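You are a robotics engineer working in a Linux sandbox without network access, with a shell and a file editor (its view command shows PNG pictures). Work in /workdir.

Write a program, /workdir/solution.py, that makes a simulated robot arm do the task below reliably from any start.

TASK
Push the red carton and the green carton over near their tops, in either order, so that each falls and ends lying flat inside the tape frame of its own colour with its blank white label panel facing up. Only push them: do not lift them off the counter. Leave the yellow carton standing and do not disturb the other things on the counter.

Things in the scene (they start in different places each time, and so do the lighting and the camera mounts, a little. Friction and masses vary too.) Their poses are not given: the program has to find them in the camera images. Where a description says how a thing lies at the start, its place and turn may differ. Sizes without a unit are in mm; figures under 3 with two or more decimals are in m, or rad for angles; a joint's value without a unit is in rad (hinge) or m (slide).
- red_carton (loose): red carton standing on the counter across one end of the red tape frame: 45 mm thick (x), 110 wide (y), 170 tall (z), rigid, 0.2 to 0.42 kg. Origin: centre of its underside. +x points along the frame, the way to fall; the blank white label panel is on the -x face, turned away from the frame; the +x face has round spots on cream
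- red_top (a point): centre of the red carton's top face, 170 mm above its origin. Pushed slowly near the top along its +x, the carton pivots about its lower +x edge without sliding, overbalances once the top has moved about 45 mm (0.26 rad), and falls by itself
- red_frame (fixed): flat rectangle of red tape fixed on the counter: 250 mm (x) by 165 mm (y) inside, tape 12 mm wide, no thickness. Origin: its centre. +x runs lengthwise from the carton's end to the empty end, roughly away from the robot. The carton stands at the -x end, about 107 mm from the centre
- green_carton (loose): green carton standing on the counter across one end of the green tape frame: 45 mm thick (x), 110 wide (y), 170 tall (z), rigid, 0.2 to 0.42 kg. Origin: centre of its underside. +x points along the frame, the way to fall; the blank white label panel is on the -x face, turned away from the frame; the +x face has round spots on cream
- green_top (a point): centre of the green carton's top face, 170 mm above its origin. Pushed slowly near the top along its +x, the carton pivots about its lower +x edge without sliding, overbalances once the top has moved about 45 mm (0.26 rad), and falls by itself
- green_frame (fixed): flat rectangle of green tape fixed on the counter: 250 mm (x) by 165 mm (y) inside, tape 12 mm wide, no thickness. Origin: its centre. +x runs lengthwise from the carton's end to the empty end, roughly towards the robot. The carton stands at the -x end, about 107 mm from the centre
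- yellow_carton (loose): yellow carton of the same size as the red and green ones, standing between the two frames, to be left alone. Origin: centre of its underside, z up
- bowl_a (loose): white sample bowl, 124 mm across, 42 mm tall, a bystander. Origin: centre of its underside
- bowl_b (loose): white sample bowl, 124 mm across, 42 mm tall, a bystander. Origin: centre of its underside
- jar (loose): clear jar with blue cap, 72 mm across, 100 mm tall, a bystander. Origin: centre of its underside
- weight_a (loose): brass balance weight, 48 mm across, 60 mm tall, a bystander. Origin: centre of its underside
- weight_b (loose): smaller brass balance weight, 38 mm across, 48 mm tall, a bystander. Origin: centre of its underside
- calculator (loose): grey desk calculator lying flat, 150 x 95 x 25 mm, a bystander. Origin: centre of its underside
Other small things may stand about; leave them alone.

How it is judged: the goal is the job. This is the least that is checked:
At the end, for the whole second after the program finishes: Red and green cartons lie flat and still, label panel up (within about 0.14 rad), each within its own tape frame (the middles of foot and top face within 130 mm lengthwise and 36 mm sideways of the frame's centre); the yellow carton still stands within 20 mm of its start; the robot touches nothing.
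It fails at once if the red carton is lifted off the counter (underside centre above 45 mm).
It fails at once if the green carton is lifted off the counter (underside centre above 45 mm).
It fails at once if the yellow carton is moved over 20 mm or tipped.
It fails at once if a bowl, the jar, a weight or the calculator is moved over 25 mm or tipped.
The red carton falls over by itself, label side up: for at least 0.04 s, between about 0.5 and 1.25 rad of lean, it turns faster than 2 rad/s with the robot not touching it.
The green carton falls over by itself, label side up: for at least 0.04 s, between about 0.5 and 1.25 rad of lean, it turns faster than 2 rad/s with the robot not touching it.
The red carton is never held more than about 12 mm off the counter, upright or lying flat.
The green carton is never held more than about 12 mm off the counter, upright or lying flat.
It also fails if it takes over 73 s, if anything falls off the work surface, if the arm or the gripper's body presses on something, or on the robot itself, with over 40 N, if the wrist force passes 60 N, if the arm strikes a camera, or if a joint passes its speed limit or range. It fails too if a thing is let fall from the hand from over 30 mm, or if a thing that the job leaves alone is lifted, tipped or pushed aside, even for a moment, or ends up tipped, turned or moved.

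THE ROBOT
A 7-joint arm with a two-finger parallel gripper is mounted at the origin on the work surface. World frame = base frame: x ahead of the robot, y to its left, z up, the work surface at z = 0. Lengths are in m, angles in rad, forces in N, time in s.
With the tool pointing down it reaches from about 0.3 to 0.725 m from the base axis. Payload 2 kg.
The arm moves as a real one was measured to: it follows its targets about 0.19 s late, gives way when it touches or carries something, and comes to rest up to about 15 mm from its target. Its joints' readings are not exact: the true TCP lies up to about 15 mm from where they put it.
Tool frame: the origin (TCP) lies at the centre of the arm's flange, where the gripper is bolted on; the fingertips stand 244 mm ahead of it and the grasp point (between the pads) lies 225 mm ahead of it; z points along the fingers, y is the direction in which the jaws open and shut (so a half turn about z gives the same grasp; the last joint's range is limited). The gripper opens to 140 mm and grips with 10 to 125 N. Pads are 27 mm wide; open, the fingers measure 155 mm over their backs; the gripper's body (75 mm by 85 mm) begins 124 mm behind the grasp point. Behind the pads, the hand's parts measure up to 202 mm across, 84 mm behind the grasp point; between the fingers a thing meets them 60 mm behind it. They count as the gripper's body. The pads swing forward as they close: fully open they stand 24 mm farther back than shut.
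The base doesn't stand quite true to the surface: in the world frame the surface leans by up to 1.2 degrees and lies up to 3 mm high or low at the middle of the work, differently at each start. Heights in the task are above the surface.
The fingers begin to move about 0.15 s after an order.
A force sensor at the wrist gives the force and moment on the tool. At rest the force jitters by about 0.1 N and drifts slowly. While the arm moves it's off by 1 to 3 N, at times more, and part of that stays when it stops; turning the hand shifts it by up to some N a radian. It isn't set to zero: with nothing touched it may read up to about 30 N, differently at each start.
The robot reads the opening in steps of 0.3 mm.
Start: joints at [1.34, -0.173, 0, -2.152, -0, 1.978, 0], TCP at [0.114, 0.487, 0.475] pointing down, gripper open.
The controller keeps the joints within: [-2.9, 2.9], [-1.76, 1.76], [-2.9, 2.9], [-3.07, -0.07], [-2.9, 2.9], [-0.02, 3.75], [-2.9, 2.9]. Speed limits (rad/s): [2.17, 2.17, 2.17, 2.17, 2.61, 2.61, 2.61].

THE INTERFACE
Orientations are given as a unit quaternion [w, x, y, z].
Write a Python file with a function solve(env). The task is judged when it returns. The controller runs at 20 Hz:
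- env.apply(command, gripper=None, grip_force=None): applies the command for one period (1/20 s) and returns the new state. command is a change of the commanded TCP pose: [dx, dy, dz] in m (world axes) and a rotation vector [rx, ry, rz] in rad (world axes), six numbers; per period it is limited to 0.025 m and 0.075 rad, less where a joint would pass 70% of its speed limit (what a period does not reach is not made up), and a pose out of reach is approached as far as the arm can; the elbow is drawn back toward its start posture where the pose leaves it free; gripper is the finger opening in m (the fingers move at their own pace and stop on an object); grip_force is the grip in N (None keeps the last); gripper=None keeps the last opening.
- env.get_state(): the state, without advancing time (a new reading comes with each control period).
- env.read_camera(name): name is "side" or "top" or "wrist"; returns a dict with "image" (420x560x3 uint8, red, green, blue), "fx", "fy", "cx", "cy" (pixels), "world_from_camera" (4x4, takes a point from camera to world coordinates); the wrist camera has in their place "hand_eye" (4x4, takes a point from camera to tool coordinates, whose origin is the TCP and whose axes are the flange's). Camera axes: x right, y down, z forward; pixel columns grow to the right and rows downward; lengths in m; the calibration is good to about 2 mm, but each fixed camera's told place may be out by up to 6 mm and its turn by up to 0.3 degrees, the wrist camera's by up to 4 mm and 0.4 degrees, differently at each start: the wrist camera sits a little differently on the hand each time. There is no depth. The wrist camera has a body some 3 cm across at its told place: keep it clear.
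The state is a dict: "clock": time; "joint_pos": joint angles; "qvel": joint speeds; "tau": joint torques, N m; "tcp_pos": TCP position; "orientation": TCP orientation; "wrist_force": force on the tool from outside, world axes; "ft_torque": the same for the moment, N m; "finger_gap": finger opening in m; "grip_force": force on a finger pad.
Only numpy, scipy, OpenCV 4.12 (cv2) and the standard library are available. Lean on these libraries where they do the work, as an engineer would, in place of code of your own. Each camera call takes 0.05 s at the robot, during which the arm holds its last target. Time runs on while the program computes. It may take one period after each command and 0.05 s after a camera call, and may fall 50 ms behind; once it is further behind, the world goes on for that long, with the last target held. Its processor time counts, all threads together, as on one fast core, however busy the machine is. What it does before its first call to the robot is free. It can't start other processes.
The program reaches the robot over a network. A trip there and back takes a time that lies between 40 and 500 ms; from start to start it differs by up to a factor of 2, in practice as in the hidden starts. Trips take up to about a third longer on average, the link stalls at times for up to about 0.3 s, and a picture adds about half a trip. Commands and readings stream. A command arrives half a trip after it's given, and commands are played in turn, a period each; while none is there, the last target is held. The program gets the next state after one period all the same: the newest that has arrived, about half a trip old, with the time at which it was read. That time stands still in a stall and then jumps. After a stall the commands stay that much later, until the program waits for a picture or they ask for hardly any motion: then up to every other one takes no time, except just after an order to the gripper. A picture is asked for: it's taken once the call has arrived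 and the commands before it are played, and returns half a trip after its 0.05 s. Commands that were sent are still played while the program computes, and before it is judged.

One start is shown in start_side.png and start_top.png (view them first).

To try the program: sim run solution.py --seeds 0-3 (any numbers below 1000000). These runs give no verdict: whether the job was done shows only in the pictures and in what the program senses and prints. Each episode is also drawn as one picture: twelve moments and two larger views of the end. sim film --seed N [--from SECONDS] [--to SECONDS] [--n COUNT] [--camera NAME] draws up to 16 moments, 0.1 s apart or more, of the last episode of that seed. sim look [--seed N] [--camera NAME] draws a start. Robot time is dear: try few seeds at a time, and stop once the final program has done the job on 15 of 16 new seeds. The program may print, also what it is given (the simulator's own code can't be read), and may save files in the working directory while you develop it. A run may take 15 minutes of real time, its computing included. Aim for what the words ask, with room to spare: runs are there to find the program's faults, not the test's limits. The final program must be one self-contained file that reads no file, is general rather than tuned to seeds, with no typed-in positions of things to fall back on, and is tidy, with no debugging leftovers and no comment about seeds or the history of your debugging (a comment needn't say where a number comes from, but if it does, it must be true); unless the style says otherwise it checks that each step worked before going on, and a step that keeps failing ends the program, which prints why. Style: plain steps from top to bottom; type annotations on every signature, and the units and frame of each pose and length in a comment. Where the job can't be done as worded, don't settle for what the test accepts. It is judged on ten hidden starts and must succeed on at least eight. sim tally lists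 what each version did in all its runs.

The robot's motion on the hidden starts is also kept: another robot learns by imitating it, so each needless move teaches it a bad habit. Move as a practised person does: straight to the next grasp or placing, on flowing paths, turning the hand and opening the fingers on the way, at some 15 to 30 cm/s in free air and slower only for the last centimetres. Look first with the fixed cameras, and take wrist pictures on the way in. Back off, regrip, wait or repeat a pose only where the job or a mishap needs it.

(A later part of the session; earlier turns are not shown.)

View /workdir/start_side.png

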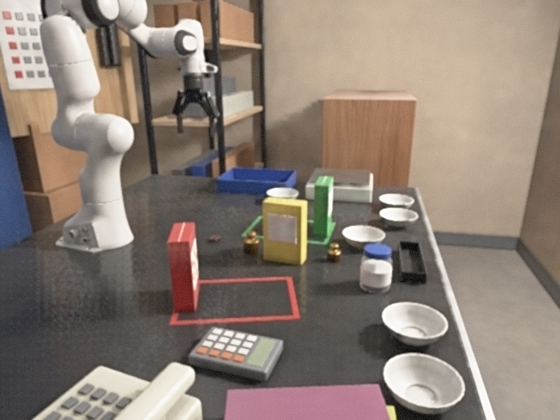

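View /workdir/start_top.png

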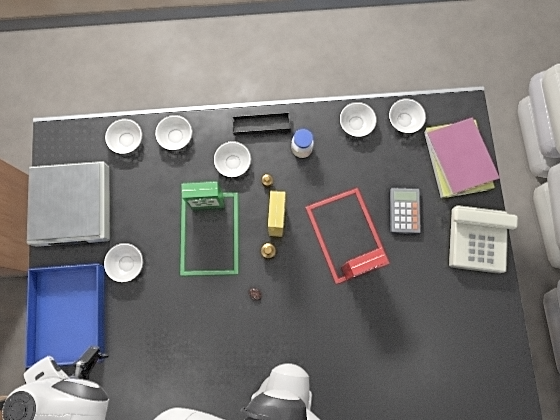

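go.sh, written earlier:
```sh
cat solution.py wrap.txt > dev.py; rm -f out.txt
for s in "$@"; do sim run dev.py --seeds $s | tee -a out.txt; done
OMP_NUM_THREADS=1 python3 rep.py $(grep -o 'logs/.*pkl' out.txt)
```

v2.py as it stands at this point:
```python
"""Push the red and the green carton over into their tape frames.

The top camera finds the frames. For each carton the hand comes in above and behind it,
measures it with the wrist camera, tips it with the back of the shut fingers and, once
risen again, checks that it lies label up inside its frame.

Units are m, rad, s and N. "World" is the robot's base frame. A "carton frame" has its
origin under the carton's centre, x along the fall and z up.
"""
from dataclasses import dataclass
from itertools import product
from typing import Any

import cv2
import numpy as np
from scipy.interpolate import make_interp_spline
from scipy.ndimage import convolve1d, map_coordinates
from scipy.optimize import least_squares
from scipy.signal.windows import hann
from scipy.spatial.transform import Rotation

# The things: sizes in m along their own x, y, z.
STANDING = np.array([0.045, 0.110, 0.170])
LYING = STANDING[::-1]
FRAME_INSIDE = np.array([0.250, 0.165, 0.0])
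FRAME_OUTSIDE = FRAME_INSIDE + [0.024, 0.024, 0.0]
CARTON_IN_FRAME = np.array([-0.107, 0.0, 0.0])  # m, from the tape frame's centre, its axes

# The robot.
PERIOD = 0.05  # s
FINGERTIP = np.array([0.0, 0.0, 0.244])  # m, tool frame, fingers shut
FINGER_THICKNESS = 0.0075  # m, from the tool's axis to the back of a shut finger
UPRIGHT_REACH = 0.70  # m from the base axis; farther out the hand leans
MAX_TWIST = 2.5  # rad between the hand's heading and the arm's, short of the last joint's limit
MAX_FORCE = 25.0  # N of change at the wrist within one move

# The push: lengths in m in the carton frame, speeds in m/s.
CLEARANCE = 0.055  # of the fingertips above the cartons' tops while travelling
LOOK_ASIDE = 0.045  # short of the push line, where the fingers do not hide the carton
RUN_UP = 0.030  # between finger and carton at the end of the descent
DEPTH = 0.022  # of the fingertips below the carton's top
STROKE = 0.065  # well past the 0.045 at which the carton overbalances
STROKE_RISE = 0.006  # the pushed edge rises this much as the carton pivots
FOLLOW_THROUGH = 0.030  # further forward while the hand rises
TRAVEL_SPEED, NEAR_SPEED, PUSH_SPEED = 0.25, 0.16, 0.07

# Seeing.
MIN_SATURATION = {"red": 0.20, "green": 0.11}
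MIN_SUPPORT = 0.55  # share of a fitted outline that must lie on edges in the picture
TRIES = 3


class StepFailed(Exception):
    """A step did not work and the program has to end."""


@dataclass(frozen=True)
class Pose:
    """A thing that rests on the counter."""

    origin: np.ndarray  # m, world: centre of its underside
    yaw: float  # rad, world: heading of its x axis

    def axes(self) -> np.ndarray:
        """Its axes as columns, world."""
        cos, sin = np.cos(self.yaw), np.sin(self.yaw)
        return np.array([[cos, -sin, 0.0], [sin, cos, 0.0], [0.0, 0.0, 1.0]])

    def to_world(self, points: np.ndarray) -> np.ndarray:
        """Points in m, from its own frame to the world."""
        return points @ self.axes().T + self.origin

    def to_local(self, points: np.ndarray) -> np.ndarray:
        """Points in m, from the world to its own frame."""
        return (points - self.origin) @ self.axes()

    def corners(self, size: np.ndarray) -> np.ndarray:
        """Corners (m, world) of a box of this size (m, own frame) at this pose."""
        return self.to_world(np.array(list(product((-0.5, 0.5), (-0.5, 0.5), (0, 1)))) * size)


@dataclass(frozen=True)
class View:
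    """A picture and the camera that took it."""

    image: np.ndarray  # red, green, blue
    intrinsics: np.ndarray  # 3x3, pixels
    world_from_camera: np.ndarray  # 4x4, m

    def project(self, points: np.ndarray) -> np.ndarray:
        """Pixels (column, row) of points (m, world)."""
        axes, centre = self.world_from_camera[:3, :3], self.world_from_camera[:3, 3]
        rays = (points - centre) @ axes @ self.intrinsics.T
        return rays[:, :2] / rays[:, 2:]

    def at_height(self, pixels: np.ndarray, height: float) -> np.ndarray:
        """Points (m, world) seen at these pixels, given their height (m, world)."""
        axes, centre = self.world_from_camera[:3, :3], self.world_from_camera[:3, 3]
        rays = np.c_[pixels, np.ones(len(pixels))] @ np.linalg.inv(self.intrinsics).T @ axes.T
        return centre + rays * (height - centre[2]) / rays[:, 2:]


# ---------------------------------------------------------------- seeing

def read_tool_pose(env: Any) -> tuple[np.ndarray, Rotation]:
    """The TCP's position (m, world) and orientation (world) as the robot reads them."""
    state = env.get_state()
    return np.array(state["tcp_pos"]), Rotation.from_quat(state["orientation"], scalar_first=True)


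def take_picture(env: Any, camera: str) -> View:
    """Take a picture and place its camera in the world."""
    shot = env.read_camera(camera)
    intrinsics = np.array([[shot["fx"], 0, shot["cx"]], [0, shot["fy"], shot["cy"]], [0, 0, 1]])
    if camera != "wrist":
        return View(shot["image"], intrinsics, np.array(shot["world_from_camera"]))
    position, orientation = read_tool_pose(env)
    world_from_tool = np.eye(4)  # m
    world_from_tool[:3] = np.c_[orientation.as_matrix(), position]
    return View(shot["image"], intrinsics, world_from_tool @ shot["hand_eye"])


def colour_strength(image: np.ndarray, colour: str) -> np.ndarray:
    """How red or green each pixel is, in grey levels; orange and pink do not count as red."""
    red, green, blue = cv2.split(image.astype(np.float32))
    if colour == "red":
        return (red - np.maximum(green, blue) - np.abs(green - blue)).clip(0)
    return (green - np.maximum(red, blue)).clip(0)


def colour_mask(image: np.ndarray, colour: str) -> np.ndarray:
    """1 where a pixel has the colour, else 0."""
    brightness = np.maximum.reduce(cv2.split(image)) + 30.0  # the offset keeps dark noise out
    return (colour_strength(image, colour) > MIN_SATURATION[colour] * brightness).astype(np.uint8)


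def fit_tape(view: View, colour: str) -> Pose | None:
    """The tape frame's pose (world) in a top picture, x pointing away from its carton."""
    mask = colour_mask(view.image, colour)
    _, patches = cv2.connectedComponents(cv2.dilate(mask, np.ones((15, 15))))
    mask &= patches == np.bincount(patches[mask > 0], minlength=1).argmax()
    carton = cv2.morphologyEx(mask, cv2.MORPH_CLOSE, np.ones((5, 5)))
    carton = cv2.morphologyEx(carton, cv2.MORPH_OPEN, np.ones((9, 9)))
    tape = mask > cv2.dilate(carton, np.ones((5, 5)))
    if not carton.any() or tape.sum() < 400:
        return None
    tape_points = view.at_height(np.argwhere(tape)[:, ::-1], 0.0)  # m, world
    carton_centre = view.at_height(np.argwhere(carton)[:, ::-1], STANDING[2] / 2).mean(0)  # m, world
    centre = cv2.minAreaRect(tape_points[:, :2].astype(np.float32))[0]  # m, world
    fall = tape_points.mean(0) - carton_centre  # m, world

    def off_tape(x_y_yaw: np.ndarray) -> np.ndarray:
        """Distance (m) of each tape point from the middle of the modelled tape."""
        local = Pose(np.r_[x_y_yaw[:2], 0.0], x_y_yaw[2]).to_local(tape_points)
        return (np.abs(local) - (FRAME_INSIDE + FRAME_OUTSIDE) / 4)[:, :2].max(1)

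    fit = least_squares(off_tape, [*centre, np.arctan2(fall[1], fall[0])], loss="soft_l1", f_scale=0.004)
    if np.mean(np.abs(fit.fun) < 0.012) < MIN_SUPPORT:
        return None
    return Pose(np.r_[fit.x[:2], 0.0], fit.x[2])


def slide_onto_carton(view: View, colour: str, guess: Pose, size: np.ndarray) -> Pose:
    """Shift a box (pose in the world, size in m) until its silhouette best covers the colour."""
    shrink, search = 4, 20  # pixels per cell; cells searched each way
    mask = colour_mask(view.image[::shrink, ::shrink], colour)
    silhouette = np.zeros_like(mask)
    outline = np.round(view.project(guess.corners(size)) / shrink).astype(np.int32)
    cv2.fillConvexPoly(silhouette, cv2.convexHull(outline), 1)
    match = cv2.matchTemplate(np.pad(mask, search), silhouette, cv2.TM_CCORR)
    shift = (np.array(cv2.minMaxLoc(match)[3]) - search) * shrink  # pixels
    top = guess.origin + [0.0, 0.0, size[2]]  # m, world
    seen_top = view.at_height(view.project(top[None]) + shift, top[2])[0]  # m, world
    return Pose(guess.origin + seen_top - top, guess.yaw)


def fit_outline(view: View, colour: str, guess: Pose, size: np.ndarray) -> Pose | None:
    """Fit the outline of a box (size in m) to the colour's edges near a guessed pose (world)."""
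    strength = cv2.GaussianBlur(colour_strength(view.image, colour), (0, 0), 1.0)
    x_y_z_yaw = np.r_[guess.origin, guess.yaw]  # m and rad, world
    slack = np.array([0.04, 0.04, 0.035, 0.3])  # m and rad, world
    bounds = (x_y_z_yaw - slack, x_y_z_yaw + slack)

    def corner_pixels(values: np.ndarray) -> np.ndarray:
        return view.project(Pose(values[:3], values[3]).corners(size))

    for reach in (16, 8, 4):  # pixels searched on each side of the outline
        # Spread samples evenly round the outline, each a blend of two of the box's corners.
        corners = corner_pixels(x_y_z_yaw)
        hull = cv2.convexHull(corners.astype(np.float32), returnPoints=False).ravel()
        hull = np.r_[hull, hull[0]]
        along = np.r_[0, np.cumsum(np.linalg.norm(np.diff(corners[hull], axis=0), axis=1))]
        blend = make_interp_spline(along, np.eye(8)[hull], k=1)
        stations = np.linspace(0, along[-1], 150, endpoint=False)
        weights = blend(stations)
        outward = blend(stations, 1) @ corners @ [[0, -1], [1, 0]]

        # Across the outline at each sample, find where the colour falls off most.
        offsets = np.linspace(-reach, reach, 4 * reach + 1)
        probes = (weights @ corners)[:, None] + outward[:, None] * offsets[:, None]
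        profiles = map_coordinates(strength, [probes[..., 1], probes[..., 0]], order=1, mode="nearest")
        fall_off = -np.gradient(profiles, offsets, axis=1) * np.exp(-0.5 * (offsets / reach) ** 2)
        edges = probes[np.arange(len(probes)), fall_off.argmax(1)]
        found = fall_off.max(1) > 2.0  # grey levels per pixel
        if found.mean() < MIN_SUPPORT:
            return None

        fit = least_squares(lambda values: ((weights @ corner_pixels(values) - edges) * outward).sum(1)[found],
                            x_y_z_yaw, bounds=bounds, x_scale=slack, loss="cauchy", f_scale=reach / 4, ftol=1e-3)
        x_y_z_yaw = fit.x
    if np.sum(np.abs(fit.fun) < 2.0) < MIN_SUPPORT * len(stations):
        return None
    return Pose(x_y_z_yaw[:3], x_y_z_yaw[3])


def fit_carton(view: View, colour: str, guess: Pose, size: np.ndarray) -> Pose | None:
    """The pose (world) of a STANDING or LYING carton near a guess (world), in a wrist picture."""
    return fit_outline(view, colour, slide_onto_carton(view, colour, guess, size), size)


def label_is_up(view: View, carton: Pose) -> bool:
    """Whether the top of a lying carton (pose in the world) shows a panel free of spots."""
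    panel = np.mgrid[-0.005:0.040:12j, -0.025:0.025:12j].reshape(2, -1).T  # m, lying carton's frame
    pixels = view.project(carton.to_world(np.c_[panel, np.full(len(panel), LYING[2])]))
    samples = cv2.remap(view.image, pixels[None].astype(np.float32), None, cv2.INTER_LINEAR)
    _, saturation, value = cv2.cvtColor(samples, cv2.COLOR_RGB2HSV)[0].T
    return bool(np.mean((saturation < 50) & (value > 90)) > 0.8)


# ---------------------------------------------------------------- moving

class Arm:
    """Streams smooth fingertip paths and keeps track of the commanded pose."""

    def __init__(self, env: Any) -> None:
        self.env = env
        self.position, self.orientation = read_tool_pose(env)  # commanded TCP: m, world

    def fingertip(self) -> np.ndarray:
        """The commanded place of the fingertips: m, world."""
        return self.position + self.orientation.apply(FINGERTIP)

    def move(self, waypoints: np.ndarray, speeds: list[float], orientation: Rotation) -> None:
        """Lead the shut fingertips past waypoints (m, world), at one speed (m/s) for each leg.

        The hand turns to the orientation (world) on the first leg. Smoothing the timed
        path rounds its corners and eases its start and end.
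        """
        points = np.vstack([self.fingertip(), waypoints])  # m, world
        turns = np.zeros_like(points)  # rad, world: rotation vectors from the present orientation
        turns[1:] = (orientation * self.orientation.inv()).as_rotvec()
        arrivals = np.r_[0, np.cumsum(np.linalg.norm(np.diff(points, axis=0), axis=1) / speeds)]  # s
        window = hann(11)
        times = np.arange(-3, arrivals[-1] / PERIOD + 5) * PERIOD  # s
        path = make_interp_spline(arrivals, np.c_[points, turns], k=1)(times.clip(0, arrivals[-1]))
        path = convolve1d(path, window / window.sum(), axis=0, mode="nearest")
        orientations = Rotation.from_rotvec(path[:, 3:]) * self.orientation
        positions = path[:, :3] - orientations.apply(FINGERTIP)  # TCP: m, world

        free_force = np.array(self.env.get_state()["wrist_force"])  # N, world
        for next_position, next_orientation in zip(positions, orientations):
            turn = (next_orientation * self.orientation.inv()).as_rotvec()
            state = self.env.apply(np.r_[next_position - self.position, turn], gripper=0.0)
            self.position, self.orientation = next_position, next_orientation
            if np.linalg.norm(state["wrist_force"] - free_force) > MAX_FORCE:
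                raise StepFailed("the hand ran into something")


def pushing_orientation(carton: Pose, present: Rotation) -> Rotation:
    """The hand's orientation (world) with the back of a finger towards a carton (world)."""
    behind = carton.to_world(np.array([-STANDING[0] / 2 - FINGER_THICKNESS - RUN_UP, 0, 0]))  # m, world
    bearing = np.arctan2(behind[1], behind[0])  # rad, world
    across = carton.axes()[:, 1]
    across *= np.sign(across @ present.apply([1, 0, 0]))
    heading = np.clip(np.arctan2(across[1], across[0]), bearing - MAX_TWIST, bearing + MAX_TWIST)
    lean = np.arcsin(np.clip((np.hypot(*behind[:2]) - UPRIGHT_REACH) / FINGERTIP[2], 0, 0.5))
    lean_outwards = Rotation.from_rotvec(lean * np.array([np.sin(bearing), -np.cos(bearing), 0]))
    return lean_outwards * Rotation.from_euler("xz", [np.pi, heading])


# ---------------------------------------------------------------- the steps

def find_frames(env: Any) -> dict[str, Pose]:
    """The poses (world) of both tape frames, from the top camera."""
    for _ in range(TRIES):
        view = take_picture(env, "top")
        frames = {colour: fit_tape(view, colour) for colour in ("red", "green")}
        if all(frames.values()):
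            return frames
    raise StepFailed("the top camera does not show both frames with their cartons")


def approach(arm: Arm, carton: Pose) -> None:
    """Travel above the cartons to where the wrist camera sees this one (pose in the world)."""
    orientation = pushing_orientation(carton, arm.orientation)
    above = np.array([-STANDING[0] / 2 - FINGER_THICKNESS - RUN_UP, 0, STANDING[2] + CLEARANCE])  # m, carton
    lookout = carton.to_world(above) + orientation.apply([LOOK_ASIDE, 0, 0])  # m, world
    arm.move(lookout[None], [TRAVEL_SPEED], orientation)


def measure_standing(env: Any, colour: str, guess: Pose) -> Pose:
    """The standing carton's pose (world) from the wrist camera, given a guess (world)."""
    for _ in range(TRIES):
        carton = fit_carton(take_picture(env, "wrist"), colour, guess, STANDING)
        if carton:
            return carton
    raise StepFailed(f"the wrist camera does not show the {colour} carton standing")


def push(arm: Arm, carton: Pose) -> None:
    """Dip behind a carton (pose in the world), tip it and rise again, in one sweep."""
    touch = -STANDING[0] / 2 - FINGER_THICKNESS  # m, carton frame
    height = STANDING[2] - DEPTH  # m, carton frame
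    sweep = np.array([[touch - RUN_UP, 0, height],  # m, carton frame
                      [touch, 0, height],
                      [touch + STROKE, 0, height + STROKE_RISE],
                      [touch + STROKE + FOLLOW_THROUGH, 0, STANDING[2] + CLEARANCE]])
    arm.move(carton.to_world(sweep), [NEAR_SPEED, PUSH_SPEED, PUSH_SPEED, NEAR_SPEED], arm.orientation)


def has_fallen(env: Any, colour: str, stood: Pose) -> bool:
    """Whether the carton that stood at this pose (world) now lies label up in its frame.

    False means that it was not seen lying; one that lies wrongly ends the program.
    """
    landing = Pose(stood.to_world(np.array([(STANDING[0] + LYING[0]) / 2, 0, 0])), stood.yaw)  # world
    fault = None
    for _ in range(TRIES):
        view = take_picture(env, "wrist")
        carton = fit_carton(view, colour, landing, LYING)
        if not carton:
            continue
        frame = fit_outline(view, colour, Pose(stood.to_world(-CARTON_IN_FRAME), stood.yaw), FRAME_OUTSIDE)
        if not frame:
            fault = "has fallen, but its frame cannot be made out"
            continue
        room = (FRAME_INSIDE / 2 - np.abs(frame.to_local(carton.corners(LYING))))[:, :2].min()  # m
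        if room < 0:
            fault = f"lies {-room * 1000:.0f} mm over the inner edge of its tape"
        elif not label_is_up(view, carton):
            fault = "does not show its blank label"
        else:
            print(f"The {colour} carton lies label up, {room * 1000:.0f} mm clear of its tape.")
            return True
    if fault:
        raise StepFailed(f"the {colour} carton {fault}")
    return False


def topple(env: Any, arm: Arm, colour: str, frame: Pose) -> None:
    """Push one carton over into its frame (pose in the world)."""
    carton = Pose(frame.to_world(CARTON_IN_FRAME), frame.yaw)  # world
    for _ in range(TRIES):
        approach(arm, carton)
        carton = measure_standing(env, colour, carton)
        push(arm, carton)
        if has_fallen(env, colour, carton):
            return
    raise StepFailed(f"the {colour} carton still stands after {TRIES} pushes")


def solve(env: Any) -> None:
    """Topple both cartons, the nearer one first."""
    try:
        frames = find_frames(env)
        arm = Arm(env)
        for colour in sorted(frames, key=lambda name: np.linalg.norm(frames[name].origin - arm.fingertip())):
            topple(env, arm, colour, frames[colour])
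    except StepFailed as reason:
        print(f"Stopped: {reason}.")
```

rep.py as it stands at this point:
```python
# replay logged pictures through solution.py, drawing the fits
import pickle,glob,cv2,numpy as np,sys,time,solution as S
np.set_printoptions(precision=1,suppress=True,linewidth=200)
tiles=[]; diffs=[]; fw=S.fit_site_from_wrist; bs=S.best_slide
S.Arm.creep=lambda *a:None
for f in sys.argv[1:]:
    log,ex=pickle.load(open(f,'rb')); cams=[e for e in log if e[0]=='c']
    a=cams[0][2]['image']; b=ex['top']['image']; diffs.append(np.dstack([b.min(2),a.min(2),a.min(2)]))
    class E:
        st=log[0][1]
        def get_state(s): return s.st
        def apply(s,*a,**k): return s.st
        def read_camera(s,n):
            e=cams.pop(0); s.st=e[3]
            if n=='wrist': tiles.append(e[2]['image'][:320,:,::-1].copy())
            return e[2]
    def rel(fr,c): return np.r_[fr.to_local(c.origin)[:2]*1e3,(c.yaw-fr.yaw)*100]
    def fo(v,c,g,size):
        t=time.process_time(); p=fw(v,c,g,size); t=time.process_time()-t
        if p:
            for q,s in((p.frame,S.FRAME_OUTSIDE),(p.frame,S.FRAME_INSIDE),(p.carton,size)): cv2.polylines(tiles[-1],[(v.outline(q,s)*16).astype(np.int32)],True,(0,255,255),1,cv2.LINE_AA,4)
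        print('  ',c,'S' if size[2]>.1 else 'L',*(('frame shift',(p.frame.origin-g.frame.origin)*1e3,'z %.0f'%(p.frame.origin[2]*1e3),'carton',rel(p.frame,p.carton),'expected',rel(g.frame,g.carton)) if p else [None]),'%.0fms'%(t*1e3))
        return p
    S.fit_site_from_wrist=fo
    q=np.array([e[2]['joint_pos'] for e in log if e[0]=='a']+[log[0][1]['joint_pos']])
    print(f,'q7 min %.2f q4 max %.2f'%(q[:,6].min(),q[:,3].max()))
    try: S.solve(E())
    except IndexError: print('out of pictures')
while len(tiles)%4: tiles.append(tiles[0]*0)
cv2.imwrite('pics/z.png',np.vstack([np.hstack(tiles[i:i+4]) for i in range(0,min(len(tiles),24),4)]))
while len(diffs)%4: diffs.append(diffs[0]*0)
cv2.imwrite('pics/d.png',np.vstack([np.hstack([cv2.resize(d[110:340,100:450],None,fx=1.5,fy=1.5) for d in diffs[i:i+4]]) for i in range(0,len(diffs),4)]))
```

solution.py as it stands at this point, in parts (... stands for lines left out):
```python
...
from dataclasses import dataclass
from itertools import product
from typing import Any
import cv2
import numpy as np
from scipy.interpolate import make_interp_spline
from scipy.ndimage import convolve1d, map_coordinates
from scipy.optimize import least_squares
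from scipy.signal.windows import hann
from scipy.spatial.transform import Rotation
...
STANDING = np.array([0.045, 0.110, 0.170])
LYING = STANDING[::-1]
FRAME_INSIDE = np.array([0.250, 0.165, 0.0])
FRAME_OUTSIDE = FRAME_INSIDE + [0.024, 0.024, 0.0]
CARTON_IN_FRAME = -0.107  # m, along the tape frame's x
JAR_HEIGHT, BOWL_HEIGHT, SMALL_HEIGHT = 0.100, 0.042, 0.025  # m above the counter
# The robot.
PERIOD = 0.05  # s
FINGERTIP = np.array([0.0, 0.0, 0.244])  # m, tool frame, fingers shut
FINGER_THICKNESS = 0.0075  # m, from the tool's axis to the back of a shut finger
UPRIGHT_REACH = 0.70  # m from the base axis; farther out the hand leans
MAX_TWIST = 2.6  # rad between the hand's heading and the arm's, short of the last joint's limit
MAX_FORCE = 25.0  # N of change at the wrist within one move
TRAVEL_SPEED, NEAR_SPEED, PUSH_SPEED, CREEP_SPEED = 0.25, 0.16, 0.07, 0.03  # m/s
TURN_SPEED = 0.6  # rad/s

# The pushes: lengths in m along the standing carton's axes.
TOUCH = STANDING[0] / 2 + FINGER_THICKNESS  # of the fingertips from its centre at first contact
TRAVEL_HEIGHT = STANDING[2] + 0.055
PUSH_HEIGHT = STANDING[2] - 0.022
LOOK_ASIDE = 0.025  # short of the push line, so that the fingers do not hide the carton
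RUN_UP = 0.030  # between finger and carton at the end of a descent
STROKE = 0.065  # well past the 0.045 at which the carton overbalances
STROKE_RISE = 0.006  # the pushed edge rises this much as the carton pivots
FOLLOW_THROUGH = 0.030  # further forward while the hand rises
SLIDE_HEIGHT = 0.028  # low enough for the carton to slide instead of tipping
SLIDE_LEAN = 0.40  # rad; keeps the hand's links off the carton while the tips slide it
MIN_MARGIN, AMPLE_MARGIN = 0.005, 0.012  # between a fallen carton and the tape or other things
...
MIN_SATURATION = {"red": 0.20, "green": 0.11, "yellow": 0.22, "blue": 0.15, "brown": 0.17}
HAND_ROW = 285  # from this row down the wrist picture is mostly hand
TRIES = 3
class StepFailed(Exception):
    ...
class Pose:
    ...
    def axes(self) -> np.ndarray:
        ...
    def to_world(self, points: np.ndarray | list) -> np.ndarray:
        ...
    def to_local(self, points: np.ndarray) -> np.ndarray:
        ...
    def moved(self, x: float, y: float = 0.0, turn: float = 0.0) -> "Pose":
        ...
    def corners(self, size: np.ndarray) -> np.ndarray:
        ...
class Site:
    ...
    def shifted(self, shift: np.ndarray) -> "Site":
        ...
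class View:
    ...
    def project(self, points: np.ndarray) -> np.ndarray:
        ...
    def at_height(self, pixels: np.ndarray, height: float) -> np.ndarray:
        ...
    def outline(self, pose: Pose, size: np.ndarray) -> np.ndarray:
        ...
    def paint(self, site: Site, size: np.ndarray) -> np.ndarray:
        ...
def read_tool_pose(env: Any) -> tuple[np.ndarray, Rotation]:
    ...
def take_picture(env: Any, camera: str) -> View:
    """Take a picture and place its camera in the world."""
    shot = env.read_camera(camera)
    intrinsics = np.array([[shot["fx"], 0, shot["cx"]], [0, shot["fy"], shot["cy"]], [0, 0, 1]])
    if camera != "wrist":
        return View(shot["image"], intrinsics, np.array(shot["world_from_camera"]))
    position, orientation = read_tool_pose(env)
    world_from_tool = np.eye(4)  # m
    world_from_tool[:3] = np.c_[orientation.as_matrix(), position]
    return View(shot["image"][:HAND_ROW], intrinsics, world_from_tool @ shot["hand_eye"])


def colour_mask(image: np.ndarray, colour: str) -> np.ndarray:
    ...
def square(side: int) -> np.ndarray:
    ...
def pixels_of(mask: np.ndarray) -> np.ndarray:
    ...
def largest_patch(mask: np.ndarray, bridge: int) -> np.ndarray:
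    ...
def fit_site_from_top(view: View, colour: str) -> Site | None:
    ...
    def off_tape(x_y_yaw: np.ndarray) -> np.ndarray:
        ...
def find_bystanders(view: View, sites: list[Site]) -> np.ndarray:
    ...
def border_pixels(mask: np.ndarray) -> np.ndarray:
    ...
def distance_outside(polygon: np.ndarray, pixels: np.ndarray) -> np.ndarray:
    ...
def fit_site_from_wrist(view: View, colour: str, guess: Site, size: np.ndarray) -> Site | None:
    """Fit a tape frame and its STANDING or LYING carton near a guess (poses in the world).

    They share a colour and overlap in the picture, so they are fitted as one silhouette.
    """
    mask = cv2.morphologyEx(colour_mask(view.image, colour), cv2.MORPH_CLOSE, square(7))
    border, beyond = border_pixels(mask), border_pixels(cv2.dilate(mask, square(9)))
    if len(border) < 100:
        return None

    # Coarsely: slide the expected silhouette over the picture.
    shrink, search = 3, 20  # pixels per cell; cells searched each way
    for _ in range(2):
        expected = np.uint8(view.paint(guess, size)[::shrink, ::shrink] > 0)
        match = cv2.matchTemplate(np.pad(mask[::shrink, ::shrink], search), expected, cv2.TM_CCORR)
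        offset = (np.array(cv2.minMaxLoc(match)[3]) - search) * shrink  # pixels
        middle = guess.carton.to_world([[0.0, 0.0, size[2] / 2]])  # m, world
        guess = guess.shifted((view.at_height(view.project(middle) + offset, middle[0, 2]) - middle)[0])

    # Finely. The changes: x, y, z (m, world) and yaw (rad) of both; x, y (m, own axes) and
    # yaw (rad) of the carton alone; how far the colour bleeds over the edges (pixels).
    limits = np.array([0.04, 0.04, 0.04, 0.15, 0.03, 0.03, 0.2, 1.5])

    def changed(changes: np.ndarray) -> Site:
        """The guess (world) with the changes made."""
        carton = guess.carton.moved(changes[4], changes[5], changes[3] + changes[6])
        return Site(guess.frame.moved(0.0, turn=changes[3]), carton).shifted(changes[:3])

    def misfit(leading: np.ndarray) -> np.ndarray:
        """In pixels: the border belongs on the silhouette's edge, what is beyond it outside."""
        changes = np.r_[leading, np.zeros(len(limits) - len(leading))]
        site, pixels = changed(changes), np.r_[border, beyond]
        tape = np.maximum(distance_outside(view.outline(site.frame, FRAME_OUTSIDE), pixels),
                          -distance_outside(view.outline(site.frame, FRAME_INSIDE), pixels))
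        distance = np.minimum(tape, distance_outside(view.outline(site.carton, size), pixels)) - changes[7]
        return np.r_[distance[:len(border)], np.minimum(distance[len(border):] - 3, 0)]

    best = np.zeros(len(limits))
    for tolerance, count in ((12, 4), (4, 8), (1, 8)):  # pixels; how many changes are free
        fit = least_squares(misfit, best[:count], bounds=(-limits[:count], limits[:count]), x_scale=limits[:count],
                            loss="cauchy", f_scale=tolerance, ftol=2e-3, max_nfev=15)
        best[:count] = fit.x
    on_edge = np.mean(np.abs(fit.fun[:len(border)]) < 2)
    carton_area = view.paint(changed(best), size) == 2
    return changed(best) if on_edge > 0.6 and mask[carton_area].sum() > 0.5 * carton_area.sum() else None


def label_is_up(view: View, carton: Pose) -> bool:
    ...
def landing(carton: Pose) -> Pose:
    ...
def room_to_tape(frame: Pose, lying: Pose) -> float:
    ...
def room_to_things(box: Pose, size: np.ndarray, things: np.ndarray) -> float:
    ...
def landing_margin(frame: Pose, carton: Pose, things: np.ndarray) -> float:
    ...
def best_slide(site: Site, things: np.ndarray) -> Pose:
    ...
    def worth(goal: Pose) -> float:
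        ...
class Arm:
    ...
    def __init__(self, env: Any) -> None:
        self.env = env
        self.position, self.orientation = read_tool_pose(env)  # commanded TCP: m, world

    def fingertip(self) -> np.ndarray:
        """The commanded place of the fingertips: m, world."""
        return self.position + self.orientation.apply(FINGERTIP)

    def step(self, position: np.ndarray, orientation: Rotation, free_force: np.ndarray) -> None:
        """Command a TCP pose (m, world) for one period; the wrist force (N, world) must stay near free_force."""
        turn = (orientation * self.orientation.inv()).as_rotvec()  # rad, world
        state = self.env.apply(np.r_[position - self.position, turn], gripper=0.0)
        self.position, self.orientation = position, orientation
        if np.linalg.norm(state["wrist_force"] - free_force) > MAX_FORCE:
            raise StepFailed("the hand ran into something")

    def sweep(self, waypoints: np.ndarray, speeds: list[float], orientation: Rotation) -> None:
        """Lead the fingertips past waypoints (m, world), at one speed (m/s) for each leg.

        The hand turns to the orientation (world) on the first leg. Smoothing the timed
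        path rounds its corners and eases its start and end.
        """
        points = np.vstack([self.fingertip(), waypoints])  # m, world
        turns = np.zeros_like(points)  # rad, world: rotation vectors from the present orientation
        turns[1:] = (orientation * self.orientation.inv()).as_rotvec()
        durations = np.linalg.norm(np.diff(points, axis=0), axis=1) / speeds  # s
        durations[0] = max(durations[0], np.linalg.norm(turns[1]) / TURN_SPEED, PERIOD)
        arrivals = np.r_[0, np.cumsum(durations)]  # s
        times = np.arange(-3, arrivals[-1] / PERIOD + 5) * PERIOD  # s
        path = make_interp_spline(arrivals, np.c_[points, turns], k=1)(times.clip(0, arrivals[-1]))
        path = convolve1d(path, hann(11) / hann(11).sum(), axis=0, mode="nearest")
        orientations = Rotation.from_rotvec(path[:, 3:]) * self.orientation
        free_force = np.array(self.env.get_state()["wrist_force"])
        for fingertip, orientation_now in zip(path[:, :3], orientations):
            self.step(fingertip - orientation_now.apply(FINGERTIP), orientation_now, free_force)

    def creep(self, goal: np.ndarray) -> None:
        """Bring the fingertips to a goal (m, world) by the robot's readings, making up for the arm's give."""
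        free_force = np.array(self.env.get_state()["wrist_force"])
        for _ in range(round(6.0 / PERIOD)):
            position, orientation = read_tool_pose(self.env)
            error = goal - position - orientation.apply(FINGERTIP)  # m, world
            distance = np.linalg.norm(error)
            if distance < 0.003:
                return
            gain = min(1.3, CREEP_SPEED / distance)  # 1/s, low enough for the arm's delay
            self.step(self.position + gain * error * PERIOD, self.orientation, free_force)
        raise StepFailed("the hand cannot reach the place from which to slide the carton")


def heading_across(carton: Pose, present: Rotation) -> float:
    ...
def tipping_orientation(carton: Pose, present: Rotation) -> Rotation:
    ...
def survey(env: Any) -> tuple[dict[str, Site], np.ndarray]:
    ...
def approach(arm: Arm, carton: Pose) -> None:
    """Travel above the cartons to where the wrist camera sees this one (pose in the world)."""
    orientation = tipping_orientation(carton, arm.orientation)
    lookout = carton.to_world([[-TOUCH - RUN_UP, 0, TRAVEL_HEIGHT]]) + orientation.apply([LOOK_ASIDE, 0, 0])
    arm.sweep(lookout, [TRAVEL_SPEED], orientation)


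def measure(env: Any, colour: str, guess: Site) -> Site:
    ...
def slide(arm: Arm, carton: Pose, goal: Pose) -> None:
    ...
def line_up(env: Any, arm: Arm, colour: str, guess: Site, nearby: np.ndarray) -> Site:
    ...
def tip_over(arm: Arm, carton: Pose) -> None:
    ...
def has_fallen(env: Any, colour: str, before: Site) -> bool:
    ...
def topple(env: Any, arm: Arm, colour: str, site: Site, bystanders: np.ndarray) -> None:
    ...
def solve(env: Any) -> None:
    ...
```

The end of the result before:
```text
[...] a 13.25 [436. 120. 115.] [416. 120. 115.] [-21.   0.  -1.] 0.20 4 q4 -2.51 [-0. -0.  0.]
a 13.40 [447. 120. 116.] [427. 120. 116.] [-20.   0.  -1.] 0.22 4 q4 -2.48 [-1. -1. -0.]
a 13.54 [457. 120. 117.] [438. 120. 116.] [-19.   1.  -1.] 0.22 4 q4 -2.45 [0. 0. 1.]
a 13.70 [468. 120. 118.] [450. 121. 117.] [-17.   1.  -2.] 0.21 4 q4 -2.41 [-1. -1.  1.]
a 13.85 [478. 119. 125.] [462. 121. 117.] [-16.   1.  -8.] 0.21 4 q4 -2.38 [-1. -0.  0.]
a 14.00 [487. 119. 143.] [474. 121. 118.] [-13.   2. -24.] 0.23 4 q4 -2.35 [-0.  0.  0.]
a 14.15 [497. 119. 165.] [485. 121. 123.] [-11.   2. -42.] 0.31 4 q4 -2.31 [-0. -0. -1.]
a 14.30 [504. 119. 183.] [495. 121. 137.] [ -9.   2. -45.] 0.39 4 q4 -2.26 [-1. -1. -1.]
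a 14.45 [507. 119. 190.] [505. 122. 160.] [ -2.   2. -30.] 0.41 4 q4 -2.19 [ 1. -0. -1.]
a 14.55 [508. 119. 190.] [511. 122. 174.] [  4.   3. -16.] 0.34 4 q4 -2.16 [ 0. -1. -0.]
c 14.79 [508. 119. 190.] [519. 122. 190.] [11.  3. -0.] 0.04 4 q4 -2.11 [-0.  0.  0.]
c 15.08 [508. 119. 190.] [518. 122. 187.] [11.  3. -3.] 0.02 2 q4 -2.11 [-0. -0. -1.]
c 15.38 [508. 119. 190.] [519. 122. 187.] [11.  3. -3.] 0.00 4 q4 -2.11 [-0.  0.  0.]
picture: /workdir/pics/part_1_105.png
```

```bash
cd /workdir; python3 - <<'E'
s=open('solution.py').read()
def R(a,b):
    global s
    assert s.count(a)==1,a
    s=s.replace(a,b)
R('''    shot = env.read_camera(camera)
''','''    position_before, orientation_before = read_tool_pose(env)
    shot = env.read_camera(camera)
''')
R('''    position, orientation = read_tool_pose(env)
    world_from_tool = np.eye(4)  # m
    world_from_tool[:3] = np.c_[orientation.as_matrix(), position]
''','''    # The arm is still settling, and the picture falls between the readings before and after it.
    position_after, orientation_after = read_tool_pose(env)
    weights = [0.4, 0.6]
    world_from_tool = np.eye(4)  # m
    world_from_tool[:3, :3] = Rotation.concatenate([orientation_before, orientation_after]).mean(weights).as_matrix()
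    world_from_tool[:3, 3] = np.average([position_before, position_after], axis=0, weights=weights)
''')
R('''    on_edge = np.mean(np.abs(fit.fun[:len(border)]) < 2)
    carton_area = view.paint(changed(best), size) == 2
    return changed(best) if on_edge > 0.6 and mask[carton_area].sum() > 0.5 * carton_area.sum() else None
''','''    within_limits = np.all(np.abs(best[:7]) < 0.98 * limits[:7])
    on_border = np.mean(np.abs(fit.fun[:len(border)]) < 2) > 0.6
    carton_area = view.paint(changed(best), size) == 2
    filled = mask[carton_area].sum() > 0.5 * carton_area.sum()
    return changed(best) if within_limits and on_border and filled else None
''')
R('''        durations = np.linalg.norm(np.diff(points, axis=0), axis=1) / speeds  # s
        durations[0] = max(durations[0], np.linalg.norm(turns[1]) / TURN_SPEED, PERIOD)
''','''        durations = np.linalg.norm(np.diff(points, axis=0), axis=1) / speeds  # s
        tcp_travel = np.linalg.norm(points[1] - orientation.apply(FINGERTIP) - self.position)  # m, first leg
        durations[0] = max(durations[0], tcp_travel / speeds[0], np.linalg.norm(turns[1]) / TURN_SPEED, PERIOD)
''')
R('''            self.step(fingertip - orientation_now.apply(FINGERTIP), orientation_now, free_force)
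''','''            self.step(fingertip - orientation_now.apply(FINGERTIP), orientation_now, free_force)
        for _ in range(round(2.0 / PERIOD)):
            if np.linalg.norm(self.way_to(points[-1])) < MAX_LAG:
                return
            self.step(self.position, self.orientation, free_force)
        raise StepFailed("the hand does not arrive where it was sent")
''')
R('''    def step(self''','''    def way_to(self, goal: np.ndarray) -> np.ndarray:
        """From the fingertips, as the robot reads them, to a goal: m, world."""
        position, orientation = read_tool_pose(self.env)
        return goal - position - orientation.apply(FINGERTIP)

    def step(self''')
R('''            position, orientation = read_tool_pose(self.env)
            error = goal - position - orientation.apply(FINGERTIP)  # m, world
''','''            error = self.way_to(goal)  # m, world
''')
R('''TRAVEL_SPEED, NEAR''','''MAX_LAG = 0.04  # m that the fingertips' reading may trail the command when a move counts as done
TRAVEL_SPEED, NEAR''')
R('''    arm.sweep(lookout, [TRAVEL_SPEED], orientation)''','''    is_near = np.linalg.norm(lookout - arm.fingertip()) < 0.2  # m
    arm.sweep(lookout, [NEAR_SPEED if is_near else TRAVEL_SPEED], orientation)''')
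R("orientation.apply([LOOK_ASIDE, 0, 0])\n","orientation.apply([LOOK_ASIDE, 0, 0])  # m, world\n")
open('solution.py','w').write(s)
s=open('rep.py').read()
s=s.replace("def get_state(s): return s.st","after=0\n        def get_state(s):\n            if s.after: s.after=0; return s.st\n            return prev[id(cams[0])] if cams else s.st").replace("s.st=e[3]","s.st=e[3]; s.after=n=='wrist'")
s=s.replace("    a=cams[0]","    prev={id(e):p[-1] for p,e in zip(log,log[1:])}\n    a=cams[0]").replace("S.Arm.creep=lambda *a:None","S.Arm.creep=lambda *a:None; S.MAX_LAG=9; S.MAX_FORCE=999")
open('rep.py','w').write(s)
E
bash go.sh 105 140 141 101
```

View /workdir/pics/z.png

View /workdir/pics/d.png

```text
seed 105: ran (23.17 s, 0.17 s of it while the program computed)
  peaks (forces smoothed over 0.04 s; joint_speed as a share of its limit): {'wrist_N': 1.65, 'joint_speed': 0.43}
  printed:
    The red carton's landing has -11 mm of room: sliding it first.
    The red carton lies label up, 13 mm clear of its tape.
    The green carton lies label up, 27 mm clear of its tape.
    logs/1799218679837159990.pkl
seed 105 drawn, picture: /workdir/pics/film_22_105.png
1 run
seed 140: ran (15.07 s, 0.23 s of it while the program computed)
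  peaks (forces smoothed over 0.04 s; joint_speed as a share of its limit): {'wrist_N': 1.9, 'joint_speed': 0.3}
  printed:
    The green carton's landing has -19 mm of room: sliding it first.
    Stopped: the green carton cannot land inside its frame without hitting something.
    logs/1799218694776419691.pkl
seed 140 drawn, picture: /workdir/pics/film_23_140.png
1 run
seed 141: ran (24.8 s, 0.13 s of it while the program computed)
  peaks (forces smoothed over 0.04 s; joint_speed as a share of its limit): {'wrist_N': 1.75, 'joint_speed': 0.52}
  printed:
    The green carton lies label up, 18 mm clear of its tape.
    The red carton's landing has -10 mm of room: sliding it first.
    The red carton lies label up, 16 mm clear of its tape.
    logs/1799218715227541145.pkl
seed 141 drawn, picture: /workdir/pics/film_24_141.png
1 run
seed 101: ran (13.83 s, 0.05 s of it while the program computed)
  peaks (forces smoothed over 0.04 s; joint_speed as a share of its limit): {'wrist_N': 1.64, 'joint_speed': 0.28}
  printed:
    The green carton lies label up, 21 mm clear of its tape.
    The red carton lies label up, 14 mm clear of its tape.
    logs/1799218730546742393.pkl
seed 101 drawn, picture: /workdir/pics/film_25_101.png
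1 run
logs/1799218679837159990.pkl q7 min -2.03 q4 max -1.18
   red S frame shift [  3.8 -14.    2.2] z 2 carton [-115.5    4.2    0.4] expected [-107.    0.    0.] 33ms
   red S frame shift [ 0.3 -0.1  3.2] z 5 carton [-112.5    3.3   -1.9] expected [-115.5    4.2    0.4] 30ms
The red carton's landing has -11 mm of room: sliding it first.
   red S frame shift [ 4.4 -3.7  0.8] z 6 carton [-132.2    4.1    1.8] expected [-135.5    7.6    1.1] 32ms
   red L frame shift [-5.1  0.6 -1. ] z 5 carton [-26.3   4.    1.5] expected [-24.8   6.    1.8] 33ms
The red carton lies label up, 13 mm clear of its tape.
   green S frame shift [ -3.3 -13.7   8.1] z 8 carton [-109.4   -3.    -1.1] expected [-107.    0.    0.] 31ms
   green L frame shift [ 2.1 -8.7 -3.4] z 5 carton [-1.  -0.2 -0.2] expected [-1.9 -4.2 -1.1] 31ms
The green carton lies label up, 27 mm clear of its tape.
logs/1799218694776419691.pkl q7 min -1.15 q4 max -1.49
   green S frame shift [14.8 -5.1 -4.9] z -5 carton [-100.2   -1.9   -6.4] expected [-107.    0.    0.] 35ms
   green S frame shift [ 4.3 -3.3  4.2] z -1 carton [-99.1  -0.6  -5.6] expected [-100.2   -1.9   -6.4] 25ms
The green carton's landing has -19 mm of room: sliding it first.
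   green S frame shift [-3.8  1.9  0.2] z -0 carton [-138.8    8.5   -3.1] expected [-133.    18.8    0.4] 40ms
   green S frame shift [ 1.8 -0.8  0.6] z 0 carton [-139.1    8.6   -3. ] expected [-138.8    8.5   -3.1] 40ms
Stopped: the green carton cannot land inside its frame without hitting something.
logs/1799218715227541145.pkl q7 min -2.00 q4 max -0.97
   green S frame shift [14.  -0.5  5.9] z 6 carton [-104.5    2.2   -6.2] expected [-107.    0.    0.] 27ms
   green L frame shift [ 5.3 -2.2  0.1] z 6 carton [ 3.1 -4.7 -5.6] expected [ 2.7 -4.5 -6.2] 27ms
The green carton lies label up, 18 mm clear of its tape.
   red S frame shift [ 9.2 -3.5  9.5] z 9 carton [-105.5    7.6    2.6] expected [-107.   -0.    0.] 36ms
   red S frame shift [-1.  -3.3 -0.2] z 9 carton [-105.6    7.4    2.7] expected [-105.5    7.6    2.6] 30ms
The red carton's landing has -10 mm of room: sliding it first.
   red S frame shift [ 2.7 -1.5 -2. ] z 7 carton [-130.6    8.8    0.9] expected [-128.6    6.8    2.7] 30ms
   red L frame shift [-3.5  0.6 -3.5] z 4 carton [-21.5   9.7   2.5] expected [-23.1   9.8   0.9] 32ms
The red carton lies label up, 16 mm clear of its tape.
logs/1799218730546742393.pkl q7 min -2.27 q4 max -1.58
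   green S frame shift [10.   1.8 -9.2] z -9 carton [-105.8  -10.8    3.8] expected [-107.    0.    0.] 38ms
   green L frame shift [ 8.  -2.2 -4.3] z -13 carton [-1.5 -2.4  4.8] expected [ 1.6 -6.7  3.8] 31ms
The green carton lies label up, 21 mm clear of its tape.
   red S frame shift [ 3.7 -8.4  1.1] z 1 carton [-102.     1.7   -4.9] expected [-107.    0.    0.] 39ms
   red L frame shift [-1.  -2.3 -1.4] z -0 carton [  5.8 -10.7  -3.6] expected [ 5.4 -3.6 -4.9] 33ms
The red carton lies label up, 14 mm clear of its tape.
```

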